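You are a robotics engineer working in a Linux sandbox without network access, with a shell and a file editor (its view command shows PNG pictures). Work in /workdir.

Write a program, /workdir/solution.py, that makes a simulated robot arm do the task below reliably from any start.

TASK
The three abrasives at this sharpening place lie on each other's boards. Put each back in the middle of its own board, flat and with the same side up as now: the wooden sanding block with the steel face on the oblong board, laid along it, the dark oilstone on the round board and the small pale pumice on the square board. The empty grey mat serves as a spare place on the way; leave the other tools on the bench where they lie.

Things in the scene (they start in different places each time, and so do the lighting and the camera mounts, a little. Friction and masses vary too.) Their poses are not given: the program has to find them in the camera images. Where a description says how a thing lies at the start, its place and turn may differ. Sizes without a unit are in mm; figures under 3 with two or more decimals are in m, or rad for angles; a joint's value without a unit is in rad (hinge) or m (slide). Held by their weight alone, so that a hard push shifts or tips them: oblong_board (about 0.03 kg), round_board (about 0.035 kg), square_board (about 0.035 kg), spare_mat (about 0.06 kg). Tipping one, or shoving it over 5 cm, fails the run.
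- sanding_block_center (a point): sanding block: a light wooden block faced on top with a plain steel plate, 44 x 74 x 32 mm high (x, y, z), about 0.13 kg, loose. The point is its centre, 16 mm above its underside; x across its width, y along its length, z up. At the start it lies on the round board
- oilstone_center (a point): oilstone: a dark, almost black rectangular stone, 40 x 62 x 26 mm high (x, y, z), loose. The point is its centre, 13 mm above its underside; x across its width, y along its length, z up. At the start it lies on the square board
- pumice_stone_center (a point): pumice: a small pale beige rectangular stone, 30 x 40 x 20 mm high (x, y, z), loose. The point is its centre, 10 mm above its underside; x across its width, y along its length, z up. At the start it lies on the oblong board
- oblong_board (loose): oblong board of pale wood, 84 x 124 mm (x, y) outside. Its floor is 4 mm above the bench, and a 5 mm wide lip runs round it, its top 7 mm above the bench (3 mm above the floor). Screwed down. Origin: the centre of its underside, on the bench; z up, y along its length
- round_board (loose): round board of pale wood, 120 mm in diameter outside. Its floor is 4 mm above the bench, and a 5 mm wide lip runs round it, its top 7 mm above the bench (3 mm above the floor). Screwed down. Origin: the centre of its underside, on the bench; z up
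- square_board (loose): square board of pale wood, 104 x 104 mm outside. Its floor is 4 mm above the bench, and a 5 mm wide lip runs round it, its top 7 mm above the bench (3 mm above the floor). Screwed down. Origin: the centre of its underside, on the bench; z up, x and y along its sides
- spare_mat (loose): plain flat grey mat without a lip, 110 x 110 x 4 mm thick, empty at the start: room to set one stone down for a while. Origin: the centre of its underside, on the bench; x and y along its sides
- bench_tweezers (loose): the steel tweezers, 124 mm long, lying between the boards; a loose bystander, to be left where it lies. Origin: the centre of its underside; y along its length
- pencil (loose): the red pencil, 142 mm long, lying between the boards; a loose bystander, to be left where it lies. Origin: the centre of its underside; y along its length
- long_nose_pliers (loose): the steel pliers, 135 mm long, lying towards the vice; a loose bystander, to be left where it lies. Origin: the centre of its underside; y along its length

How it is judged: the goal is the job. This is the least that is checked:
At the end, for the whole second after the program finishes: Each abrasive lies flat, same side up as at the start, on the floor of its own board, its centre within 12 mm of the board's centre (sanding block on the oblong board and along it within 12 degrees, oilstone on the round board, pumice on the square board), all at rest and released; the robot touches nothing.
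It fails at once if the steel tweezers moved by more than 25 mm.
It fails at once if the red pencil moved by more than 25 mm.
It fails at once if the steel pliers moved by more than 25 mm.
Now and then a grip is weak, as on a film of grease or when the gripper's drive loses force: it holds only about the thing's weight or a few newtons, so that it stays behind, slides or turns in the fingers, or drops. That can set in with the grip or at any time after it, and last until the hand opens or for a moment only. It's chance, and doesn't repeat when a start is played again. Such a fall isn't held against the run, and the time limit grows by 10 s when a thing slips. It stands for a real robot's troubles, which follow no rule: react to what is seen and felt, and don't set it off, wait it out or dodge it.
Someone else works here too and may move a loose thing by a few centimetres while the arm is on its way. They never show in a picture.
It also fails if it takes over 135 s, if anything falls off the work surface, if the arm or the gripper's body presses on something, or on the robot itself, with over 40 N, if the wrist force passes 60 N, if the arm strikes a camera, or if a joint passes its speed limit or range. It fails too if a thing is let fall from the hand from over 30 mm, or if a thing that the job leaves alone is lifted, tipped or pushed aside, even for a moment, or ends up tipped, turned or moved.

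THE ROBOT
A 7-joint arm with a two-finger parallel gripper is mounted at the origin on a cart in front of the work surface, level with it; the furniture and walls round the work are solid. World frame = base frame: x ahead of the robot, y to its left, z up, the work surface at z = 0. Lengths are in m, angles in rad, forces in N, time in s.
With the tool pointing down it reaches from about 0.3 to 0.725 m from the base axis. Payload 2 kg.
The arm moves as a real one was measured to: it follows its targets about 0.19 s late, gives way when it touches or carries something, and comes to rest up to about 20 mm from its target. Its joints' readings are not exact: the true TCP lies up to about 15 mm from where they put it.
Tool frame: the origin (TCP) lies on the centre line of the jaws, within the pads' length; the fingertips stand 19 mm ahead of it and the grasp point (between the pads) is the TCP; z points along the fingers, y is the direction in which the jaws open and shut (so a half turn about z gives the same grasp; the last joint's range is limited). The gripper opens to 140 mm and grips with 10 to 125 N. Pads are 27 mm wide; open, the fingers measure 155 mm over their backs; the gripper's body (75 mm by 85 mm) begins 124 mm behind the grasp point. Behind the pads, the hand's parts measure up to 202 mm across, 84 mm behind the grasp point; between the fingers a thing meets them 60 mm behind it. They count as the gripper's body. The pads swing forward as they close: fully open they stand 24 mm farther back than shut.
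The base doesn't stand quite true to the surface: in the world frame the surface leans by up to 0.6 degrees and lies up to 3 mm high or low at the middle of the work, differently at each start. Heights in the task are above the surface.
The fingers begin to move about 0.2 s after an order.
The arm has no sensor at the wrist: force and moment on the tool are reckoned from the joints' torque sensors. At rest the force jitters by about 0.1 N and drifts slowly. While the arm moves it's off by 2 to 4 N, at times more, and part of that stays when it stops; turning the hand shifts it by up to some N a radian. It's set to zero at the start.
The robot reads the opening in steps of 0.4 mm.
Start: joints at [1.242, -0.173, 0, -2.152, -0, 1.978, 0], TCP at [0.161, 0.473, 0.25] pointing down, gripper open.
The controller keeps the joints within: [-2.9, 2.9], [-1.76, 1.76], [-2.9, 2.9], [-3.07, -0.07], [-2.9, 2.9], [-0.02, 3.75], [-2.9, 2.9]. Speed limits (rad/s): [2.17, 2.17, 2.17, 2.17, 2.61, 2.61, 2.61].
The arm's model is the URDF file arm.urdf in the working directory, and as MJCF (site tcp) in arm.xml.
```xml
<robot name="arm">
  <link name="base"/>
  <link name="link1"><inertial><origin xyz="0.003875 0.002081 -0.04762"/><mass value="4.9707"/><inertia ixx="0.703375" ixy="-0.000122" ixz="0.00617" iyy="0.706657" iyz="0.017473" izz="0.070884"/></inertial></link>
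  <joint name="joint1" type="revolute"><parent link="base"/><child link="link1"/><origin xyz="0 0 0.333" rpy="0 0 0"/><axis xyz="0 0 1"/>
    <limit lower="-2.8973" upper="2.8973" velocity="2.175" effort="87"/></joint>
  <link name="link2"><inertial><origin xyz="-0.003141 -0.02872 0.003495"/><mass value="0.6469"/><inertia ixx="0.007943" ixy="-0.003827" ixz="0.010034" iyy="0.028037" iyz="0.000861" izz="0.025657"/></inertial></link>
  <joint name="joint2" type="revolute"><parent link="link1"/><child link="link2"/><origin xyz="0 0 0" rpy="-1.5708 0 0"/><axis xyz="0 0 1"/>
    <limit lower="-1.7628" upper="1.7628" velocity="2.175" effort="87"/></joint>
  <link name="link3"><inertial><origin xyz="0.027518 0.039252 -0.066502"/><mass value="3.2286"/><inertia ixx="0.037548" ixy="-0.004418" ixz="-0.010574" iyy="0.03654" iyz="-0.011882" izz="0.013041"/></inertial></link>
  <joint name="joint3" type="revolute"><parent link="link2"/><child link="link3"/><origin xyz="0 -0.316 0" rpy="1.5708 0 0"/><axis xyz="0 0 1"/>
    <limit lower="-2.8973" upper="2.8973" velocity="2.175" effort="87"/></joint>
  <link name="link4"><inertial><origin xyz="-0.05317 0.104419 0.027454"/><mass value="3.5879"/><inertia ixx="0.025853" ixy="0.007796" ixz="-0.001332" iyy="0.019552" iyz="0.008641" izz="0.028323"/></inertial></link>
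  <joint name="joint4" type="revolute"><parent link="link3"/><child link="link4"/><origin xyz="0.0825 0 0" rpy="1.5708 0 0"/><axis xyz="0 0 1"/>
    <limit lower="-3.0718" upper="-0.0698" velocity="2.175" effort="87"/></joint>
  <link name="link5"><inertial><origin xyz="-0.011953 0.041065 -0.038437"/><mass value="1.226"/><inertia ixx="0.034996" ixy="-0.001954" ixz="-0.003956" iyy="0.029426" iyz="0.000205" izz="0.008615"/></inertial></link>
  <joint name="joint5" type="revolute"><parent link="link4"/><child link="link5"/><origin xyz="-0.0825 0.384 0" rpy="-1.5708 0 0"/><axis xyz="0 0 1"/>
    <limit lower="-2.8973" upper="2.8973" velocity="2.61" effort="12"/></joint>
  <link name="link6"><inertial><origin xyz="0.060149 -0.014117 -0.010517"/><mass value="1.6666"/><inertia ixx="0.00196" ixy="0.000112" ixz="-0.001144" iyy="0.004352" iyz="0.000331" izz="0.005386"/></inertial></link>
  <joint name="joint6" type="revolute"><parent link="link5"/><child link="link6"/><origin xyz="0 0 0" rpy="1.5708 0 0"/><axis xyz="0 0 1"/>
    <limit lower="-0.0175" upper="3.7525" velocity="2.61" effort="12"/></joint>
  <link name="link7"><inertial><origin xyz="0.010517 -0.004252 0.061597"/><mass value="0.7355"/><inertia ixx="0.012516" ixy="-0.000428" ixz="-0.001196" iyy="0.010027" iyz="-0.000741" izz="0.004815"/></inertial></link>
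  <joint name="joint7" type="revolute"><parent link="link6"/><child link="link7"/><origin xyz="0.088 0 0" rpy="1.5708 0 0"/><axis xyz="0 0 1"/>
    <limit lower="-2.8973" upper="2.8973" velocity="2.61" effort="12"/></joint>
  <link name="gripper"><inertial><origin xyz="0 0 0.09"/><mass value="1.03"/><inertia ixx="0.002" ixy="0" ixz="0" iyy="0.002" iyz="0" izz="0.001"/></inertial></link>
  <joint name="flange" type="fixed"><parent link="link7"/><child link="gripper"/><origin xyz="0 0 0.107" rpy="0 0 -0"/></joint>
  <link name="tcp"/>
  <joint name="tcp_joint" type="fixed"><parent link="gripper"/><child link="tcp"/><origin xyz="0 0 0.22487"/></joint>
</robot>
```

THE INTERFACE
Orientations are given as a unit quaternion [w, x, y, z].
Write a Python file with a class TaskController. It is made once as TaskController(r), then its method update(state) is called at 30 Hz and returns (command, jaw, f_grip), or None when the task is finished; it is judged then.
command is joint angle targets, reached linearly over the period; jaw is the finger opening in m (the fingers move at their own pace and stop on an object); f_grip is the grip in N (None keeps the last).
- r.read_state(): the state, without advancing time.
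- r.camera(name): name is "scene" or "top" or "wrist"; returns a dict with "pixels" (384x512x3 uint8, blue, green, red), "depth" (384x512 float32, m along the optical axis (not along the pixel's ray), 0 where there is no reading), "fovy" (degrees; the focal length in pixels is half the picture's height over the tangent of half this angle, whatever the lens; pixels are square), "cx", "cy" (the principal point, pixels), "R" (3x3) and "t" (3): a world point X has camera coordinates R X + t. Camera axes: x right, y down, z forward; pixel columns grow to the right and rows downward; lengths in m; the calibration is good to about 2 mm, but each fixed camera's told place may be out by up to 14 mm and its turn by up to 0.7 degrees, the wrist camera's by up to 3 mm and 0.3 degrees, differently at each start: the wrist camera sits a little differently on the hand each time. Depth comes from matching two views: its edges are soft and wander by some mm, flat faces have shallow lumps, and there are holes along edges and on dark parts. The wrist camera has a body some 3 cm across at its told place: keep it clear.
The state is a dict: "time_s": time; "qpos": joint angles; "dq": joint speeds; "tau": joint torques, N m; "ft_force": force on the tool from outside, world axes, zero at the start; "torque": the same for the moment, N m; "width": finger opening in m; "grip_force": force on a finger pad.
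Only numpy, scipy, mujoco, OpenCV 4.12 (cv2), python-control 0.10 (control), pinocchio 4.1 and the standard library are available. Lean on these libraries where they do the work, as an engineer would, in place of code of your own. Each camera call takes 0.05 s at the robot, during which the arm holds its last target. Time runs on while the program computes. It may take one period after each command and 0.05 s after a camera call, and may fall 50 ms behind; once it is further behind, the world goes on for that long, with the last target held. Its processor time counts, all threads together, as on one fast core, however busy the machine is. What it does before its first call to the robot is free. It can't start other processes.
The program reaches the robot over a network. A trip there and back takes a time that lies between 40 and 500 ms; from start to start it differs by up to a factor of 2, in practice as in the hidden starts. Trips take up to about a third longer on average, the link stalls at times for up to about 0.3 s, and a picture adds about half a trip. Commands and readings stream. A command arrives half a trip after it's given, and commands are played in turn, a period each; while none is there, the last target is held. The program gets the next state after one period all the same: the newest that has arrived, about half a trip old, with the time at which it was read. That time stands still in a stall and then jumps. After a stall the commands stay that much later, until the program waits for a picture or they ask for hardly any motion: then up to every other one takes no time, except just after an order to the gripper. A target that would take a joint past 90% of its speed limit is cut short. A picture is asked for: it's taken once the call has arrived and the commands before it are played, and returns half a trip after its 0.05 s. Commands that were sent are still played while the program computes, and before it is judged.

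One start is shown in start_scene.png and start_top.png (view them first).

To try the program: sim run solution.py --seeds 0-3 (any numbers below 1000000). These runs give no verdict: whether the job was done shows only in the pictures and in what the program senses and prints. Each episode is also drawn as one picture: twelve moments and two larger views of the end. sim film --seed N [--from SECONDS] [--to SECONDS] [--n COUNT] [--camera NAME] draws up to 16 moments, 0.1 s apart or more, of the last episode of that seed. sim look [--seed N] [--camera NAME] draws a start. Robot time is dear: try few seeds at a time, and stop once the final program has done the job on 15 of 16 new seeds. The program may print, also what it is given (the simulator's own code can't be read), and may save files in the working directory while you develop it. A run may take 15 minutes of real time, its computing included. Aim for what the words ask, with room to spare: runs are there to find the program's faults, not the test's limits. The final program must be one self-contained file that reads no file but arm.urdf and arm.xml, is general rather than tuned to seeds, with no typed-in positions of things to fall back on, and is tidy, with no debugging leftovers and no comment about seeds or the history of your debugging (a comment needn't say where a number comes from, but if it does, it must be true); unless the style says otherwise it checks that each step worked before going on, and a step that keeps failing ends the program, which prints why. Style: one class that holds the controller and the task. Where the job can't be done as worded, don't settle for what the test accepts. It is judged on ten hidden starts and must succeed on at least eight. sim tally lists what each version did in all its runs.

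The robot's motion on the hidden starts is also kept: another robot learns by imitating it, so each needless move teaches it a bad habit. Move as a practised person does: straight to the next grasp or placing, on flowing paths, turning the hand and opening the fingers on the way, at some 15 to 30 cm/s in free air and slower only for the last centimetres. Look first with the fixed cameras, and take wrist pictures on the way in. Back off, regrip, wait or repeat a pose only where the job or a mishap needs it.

```bash
cd /workdir; ls -la; cat arm.xml; sim --help; nproc
```

View /workdir/start_scene.png

View /workdir/start_top.png

```text
total 524
drwxr-xr-x  3 agent agent   4096 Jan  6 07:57 .
drwxr-xr-x 23 root  root    4096 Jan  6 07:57 ..
-rw-r--r--  1 agent agent   3564 Jan  1  1970 arm.urdf
-rw-r--r--  1 agent agent   2537 Jan  1  1970 arm.xml
drwxr-xr-x  2 agent agent   4096 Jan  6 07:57 pics
-rw-r--r--  1 agent agent 252341 Jan  1  1970 start_scene.png
-rw-r--r--  1 agent agent 259971 Jan  1  1970 start_top.png
<mujoco model="arm">
  <compiler angle="radian" eulerseq="XYZ"/>
  <worldbody>
    <body name="link1" pos="0 0 0.333" euler="0 0 0">
      <joint name="joint1" axis="0 0 1" range="-2.8973 2.8973" armature="0.0796"/>
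      <inertial pos="0.003875 0.002081 -0.04762" mass="4.9707" fullinertia="0.703375 0.706657 0.070884 -0.000122 0.00617 0.017473"/>
      <body name="link2" pos="0 0 0" euler="-1.5708 0 0">
        <joint name="joint2" axis="0 0 1" range="-1.7628 1.7628" armature="0.0638"/>
        <inertial pos="-0.003141 -0.02872 0.003495" mass="0.6469" fullinertia="0.007943 0.028037 0.025657 -0.003827 0.010034 0.000861"/>
        <body name="link3" pos="0 -0.316 0" euler="1.5708 0 0">
          <joint name="joint3" axis="0 0 1" range="-2.8973 2.8973" armature="0.0486"/>
          <inertial pos="0.027518 0.039252 -0.066502" mass="3.2286" fullinertia="0.037548 0.03654 0.013041 -0.004418 -0.010574 -0.011882"/>
          <body name="link4" pos="0.0825 0 0" euler="1.5708 0 0">
            <joint name="joint4" axis="0 0 1" range="-3.0718 -0.0698" armature="0.003"/>
            <inertial pos="-0.05317 0.104419 0.027454" mass="3.5879" fullinertia="0.025853 0.019552 0.028323 0.007796 -0.001332 0.008641"/>
            <body name="link5" pos="-0.0825 0.384 0" euler="-1.5708 0 0">
              <joint name="joint5" axis="0 0 1" range="-2.8973 2.8973" armature="0.0366"/>
              <inertial pos="-0.011953 0.041065 -0.038437" mass="1.226" fullinertia="0.034996 0.029426 0.008615 -0.001954 -0.003956 0.000205"/>
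              <body name="link6" pos="0 0 0" euler="1.5708 0 0">
                <joint name="joint6" axis="0 0 1" range="-0.0175 3.7525" armature="0.018"/>
                <inertial pos="0.060149 -0.014117 -0.010517" mass="1.6666" fullinertia="0.00196 0.004352 0.005386 0.000112 -0.001144 0.000331"/>
                <body name="link7" pos="0.088 0 0" euler="1.5708 0 0">
                  <joint name="joint7" axis="0 0 1" range="-2.8973 2.8973" armature="0.0182"/>
                  <inertial pos="0.010517 -0.004252 0.061597" mass="0.7355" fullinertia="0.012516 0.010027 0.004815 -0.000428 -0.001196 -0.000741"/>
                  <body name="gripper" pos="0 0 0.107" euler="0 0 -0">
                    <inertial pos="0 0 0.090" mass="1.03" diaginertia="0.002 0.002 0.001"/>
                    <site name="tcp" pos="0 0 0.22487"/>
                  </body>
                </body>
              </body>
            </body>
          </body>
        </body>
      </body>
    </body>
  </worldbody>
</mujoco>usage: sim [-h] {run,look,film,tally} ...

positional arguments:
  {run,look,film,tally}

options:
  -h, --help            show this help message and exit
4
```

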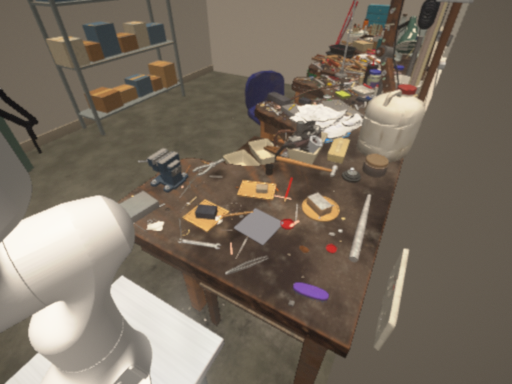

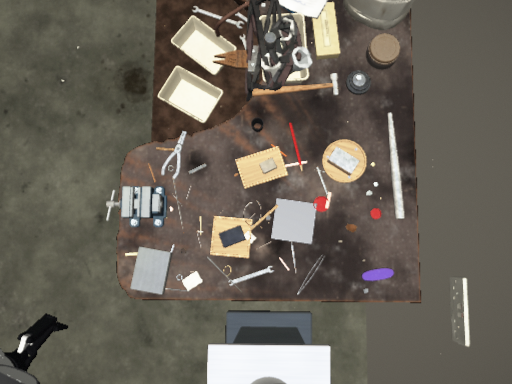

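```bash
cd /workdir; sim run --help; sim look --help; sim film --help; sim tally; ls pics; python3 -c "import matplotlib" ; python3 -V; for s in 1 2 3; do sim look --seed $s --camera top; done; sim look --seed 1 --camera wrist
```

```text
usage: sim run [-h] [--seeds SEEDS] [--film] program

positional arguments:
  program

options:
  -h, --help     show this help message and exit
  --seeds SEEDS
  --film
usage: sim look [-h] [--seed SEED] [--camera CAMERA]

options:
  -h, --help       show this help message and exit
  --seed SEED
  --camera CAMERA
usage: sim film [-h] [--seed SEED] [--from START] [--to STOP] [--n N]
                [--camera CAMERA]

options:
  -h, --help       show this help message and exit
  --seed SEED
  --from START
  --to STOP
  --n N
  --camera CAMERA
no runs yet
Python 3.13.15
picture: /workdir/pics/look_1.png
picture: /workdir/pics/look_2.png
picture: /workdir/pics/look_3.png
picture: /workdir/pics/look_4.png
```

```bash
cd /workdir; mkdir -p data; cat > grab.py <<'E'
import numpy as np, pickle, os, time
class TaskController:
    def __init__(s,r):
        s.r=r
    def update(s,st):
        d={}
        for n in ("top","scene","wrist"):
            d[n]=s.r.camera(n); print(n, s.r.read_state()['time_s'])
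        d['top2']=s.r.camera('top')
        d['st']=st
        print(st)
        for n in ("top","scene","wrist"):
            c=d[n]; print(n,c['fovy'],c['cx'],c['cy'],-np.array(c['R']).T@c['t'],np.round(c['R'],3), list(c.keys()))
        pickle.dump(d,open('data/g_%d.pkl'%time.time_ns(),'wb'))
        return None
E
sim run grab.py --seeds 0-5; ls data; python3 -c "
import cv2,numpy as np
ims=[cv2.imread(f'pics/look_{i}.png') for i in range(1,5)]
print([i.shape for i in ims])
cv2.imwrite('v.png',np.vstack([np.hstack(ims[:2]),np.hstack(ims[2:])]))"
```

View /workdir/v.png

```text
seed 0: ran (2.25 s)
  peaks (forces smoothed over 0.04 s; joint_speed as a share of its limit): {'wrist_N': 0.05, 'joint_speed': 0.0}
  printed:
    top 0.175
    scene 0.4083
    wrist 0.6667
    {'time_s': 0.0, 'qpos': array([ 1.24199836e+00, -1.69330464e-01,  3.53796464e-06, -2.15148374e+00,
           -2.71216112e-07,  1.97839125e+00,  3.06083924e-06]), 'dq': array([-0.00079818, -0.00038459, -0.00062255, -0.00027823,  0.00013085,
            0.00145515,  0.00017764]), 'tau': array([ -0.07377713, -26.42584491,  -0.21087745,  24.16056853,
             0.6560013 ,   2.61747361,   0.03366242]), 'ft_force': array([0., 0., 0.]), 'torque': array([-0.00385555, -0.00249391, -0.00579936]), 'grip_force': 0.0, 'width': 0.140094}
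    top 41.06802138760092 259.75644555625104 196.80823109266748 [0.34956216 0.01705276 1.35313724] [[-0.003 -1.    -0.004]
     [-0.99   0.004 -0.142]
     [ 0.142  0.004 -0.99 ]] ['pixels', 'depth', 'fovy', 'cx', 'cy', 'R', 't']
    scene 69.46466551249524 253.9846209401683 191.15059708987616 [-0.02226902 -0.36414752  0.58979697] [[ 0.528 -0.848 -0.037]
     [-0.565 -0.319 -0.761]
     [ 0.634  0.423 -0.648]] ['pixels', 'depth', 'fovy', 'cx', 'cy', 'R', 't']
    wrist 48.69826719202336 257.88369742683886 194.90116737930953 [0.15656753 0.39732776 0.45299545] [[-0.947  0.322  0.001]
     [ 0.314  0.923  0.22 ]
     [ 0.07   0.209 -0.975]] ['pixels', 'depth', 'fovy', 'cx', 'cy', 'R', 't']
seed 1: ran (2.81 s)
  peaks (forces smoothed over 0.04 s; joint_speed as a share of its limit): {'wrist_N': 0.05, 'joint_speed': 0.0}
  printed:
    top 0.275
    scene 0.625
    wrist 0.9833
    {'time_s': 0.0, 'qpos': array([ 1.24200045e+00, -1.69304770e-01,  5.10765508e-07, -2.15148044e+00,
            2.48929638e-07,  1.97840032e+00, -8.13687863e-07]), 'dq': array([-0.00076198, -0.00027728,  0.00103797,  0.00099983,  0.00089595,
            0.00019865,  0.00028377]), 'tau': array([ -0.22711638, -26.16125946,  -0.37849435,  24.23883705,
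             0.6752552 ,   2.64824628,   0.03394958]), 'ft_force': array([0., 0., 0.]), 'torque': array([ 0.00572287, -0.01309366,  0.00387389]), 'grip_force': 0.0, 'width': 0.140094}
    top 41.06802138760092 259.75644555625104 196.80823109266748 [0.35030539 0.01764701 1.34085914] [[-0.019 -1.    -0.   ]
     [-0.994  0.019 -0.111]
     [ 0.111 -0.002 -0.994]] ['pixels', 'depth', 'fovy', 'cx', 'cy', 'R', 't']
    scene 69.46466551249524 253.9846209401683 191.15059708987616 [ 0.00211406 -0.33981699  0.58847766] [[ 0.542 -0.84  -0.01 ]
     [-0.546 -0.343 -0.764]
     [ 0.639  0.42  -0.645]] ['pixels', 'depth', 'fovy', 'cx', 'cy', 'R', 't']
    wrist 48.69826719202336 257.88369742683886 194.90116737930953 [0.15656986 0.39733153 0.45298831] [[-0.947  0.322  0.001]
     [ 0.314  0.923  0.22 ]
     [ 0.07   0.209 -0.975]] ['pixels', 'depth', 'fovy', 'cx', 'cy', 'R', 't']
seed 2: ran (2.48 s)
  peaks (forces smoothed over 0.04 s; joint_speed as a share of its limit): {'wrist_N': 0.05, 'joint_speed': 0.0}
  printed:
    top 0.2583
    scene 0.525
    wrist 0.8
    {'time_s': 0.0, 'qpos': array([ 1.24200320e+00, -1.69333642e-01,  1.81638085e-06, -2.15148485e+00,
           -1.75530277e-06,  1.97839797e+00,  7.43886767e-07]), 'dq': array([ 5.08384853e-04,  4.45108990e-04,  6.74627961e-04, -7.75147887e-04,
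            4.94879572e-04,  2.84066013e-04,  6.10095647e-05]), 'tau': array([-3.61856445e-02, -2.64782334e+01, -1.92870259e-01,  2.41488803e+01,
            6.63767624e-01,  2.61429661e+00,  6.09745800e-03]), 'ft_force': array([0., 0., 0.]), 'torque': array([ 0.00144128,  0.00751927, -0.00409528]), 'grip_force': 0.0, 'width': 0.140094}
    top 41.06802138760092 259.75644555625104 196.80823109266748 [ 0.33007302 -0.00398983  1.37635179] [[-0.03  -0.999 -0.016]
     [-0.989  0.032 -0.144]
     [ 0.144  0.012 -0.989]] ['pixels', 'depth', 'fovy', 'cx', 'cy', 'R', 't']
    scene 69.46466551249524 253.9846209401683 191.15059708987616 [-0.03063599 -0.35879005  0.58564857] [[ 0.543 -0.84  -0.009]
     [-0.546 -0.345 -0.764]
     [ 0.638  0.419 -0.646]] ['pixels', 'depth', 'fovy', 'cx', 'cy', 'R', 't']
    wrist 48.69826719202336 257.88369742683886 194.90116737930953 [0.15656848 0.39732824 0.45299974] [[-0.947  0.322  0.001]
     [ 0.314  0.923  0.22 ]
     [ 0.07   0.209 -0.975]] ['pixels', 'depth', 'fovy', 'cx', 'cy', 'R', 't']
seed 3: ran (2.82 s)
  peaks (forces smoothed over 0.04 s; joint_speed as a share of its limit): {'wrist_N': 0.05, 'joint_speed': 0.0}
  printed:
    top 0.275
    scene 0.6
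    wrist 1.0
    {'time_s': 0.0, 'qpos': array([ 1.24200131e+00, -1.69329543e-01, -2.84320457e-07, -2.15148303e+00,
            3.01539744e-06,  1.97839500e+00,  1.04736255e-06]), 'dq': array([ 1.87612078e-04,  8.06575467e-04,  2.44001165e-04, -7.03130722e-06,
            5.54764408e-04, -8.11345012e-04, -2.41009711e-07]), 'tau': array([  0.22235296, -26.43270145,   0.0917819 ,  24.13190184,
             0.67262667,   2.63108255,   0.03774099]), 'ft_force': array([0., 0., 0.]), 'torque': array([-0.00380882, -0.00529494, -0.00809689]), 'grip_force': 0.0, 'width': 0.140094}
    top 41.06802138760092 259.75644555625104 196.80823109266748 [0.33322997 0.00169503 1.3663681 ] [[-0.012 -1.    -0.003]
     [-0.991  0.012 -0.136]
     [ 0.136  0.001 -0.991]] ['pixels', 'depth', 'fovy', 'cx', 'cy', 'R', 't']
    scene 69.46466551249524 253.9846209401683 191.15059708987616 [-0.02329702 -0.34292816  0.58581955] [[ 0.581 -0.814  0.027]
     [-0.506 -0.387 -0.771]
     [ 0.638  0.433 -0.637]] ['pixels', 'depth', 'fovy', 'cx', 'cy', 'R', 't']
    wrist 48.69826719202336 257.88369742683886 194.90116737930953 [0.1565676  0.39732806 0.45299657] [[-0.947  0.322  0.001]
     [ 0.314  0.923  0.22 ]
     [ 0.07   0.209 -0.975]] ['pixels', 'depth', 'fovy', 'cx', 'cy', 'R', 't']
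seed 4: ran (2.35 s)
  peaks (forces smoothed over 0.04 s; joint_speed as a share of its limit): {'wrist_N': 0.03, 'joint_speed': 0.0}
  printed:
    top 0.2
    scene 0.4833
    wrist 0.7167
    {'time_s': 0.0, 'qpos': array([ 1.24200122e+00, -1.69303312e-01,  1.27810472e-06, -2.15147637e+00,
            8.59989385e-07,  1.97839895e+00, -3.09718250e-06]), 'dq': array([-3.52483124e-04,  5.15925323e-05, -3.69354896e-04,  2.21949172e-04,
            2.32522862e-04, -1.71667835e-04, -7.06539753e-05]), 'tau': array([-1.53044759e-01, -2.61949663e+01, -3.32107413e-01,  2.42155187e+01,
            6.50287839e-01,  2.67428468e+00,  6.23982631e-04]), 'ft_force': array([0., 0., 0.]), 'torque': array([ 0.0150393 , -0.01080185,  0.01615049]), 'grip_force': 0.0, 'width': 0.140094}
    top 41.06802138760092 259.75644555625104 196.80823109266748 [0.3505703  0.01730329 1.33655325] [[-0.037 -0.999  0.004]
     [-0.989  0.036 -0.14 ]
     [ 0.14  -0.009 -0.99 ]] ['pixels', 'depth', 'fovy', 'cx', 'cy', 'R', 't']
    scene 69.46466551249524 253.9846209401683 191.15059708987616 [-0.00870656 -0.33110459  0.61935963] [[ 0.533 -0.846  0.001]
     [-0.572 -0.361 -0.736]
     [ 0.623  0.392 -0.677]] ['pixels', 'depth', 'fovy', 'cx', 'cy', 'R', 't']
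    wrist 48.69826719202336 257.88369742683886 194.90116737930953 [0.15657036 0.39733119 0.45298793] [[-0.947  0.322  0.001]
     [ 0.314  0.923  0.22 ]
     [ 0.07   0.209 -0.975]] ['pixels', 'depth', 'fovy', 'cx', 'cy', 'R', 't']
seed 5: ran (2.68 s)
  peaks (forces smoothed over 0.04 s; joint_speed as a share of its limit): {'wrist_N': 0.05, 'joint_speed': 0.0}
  printed:
    top 0.425
    scene 0.7
    wrist 1.0
    {'time_s': 0.0, 'qpos': array([ 1.24200136e+00, -1.69338769e-01,  8.40741785e-07, -2.15148925e+00,
            1.28427965e-06,  1.97839246e+00, -3.86282325e-06]), 'dq': array([-4.06759931e-04, -6.47421868e-04, -8.47278661e-05, -6.13378273e-05,
            2.33259512e-04, -8.47404700e-04, -5.64849555e-04]), 'tau': array([ -0.0770305 , -26.53120921,  -0.23641578,  24.10843165,
             0.64431407,   2.60587858,   0.04398798]), 'ft_force': array([0., 0., 0.]), 'torque': array([-0.00127099,  0.00340205,  0.00545352]), 'grip_force': 0.0, 'width': 0.140094}
    top 41.06802138760092 259.75644555625104 196.80823109266748 [3.18890064e-01 1.32890035e-03 1.36547551e+00] [[-0.026 -1.    -0.007]
     [-0.988  0.026 -0.153]
     [ 0.153  0.003 -0.988]] ['pixels', 'depth', 'fovy', 'cx', 'cy', 'R', 't']
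    scene 69.46466551249524 253.9846209401683 191.15059708987616 [-0.01343601 -0.33280714  0.58456927] [[ 0.525 -0.851 -0.016]
     [-0.536 -0.315 -0.783]
     [ 0.661  0.42  -0.622]] ['pixels', 'depth', 'fovy', 'cx', 'cy', 'R', 't']
    wrist 48.69826719202336 257.88369742683886 194.90116737930953 [0.15656744 0.39732805 0.45300005] [[-0.947  0.322  0.001]
     [ 0.314  0.923  0.22 ]
     [ 0.07   0.209 -0.975]] ['pixels', 'depth', 'fovy', 'cx', 'cy', 'R', 't']
6 run
g_1799222321729849681.pkl
g_1799222321931986788.pkl
g_1799222322326256865.pkl
g_1799222322407607330.pkl
g_1799222327569782422.pkl
g_1799222327801518899.pkl
[(384, 512, 3), (384, 512, 3), (384, 512, 3), (384, 512, 3)]
```

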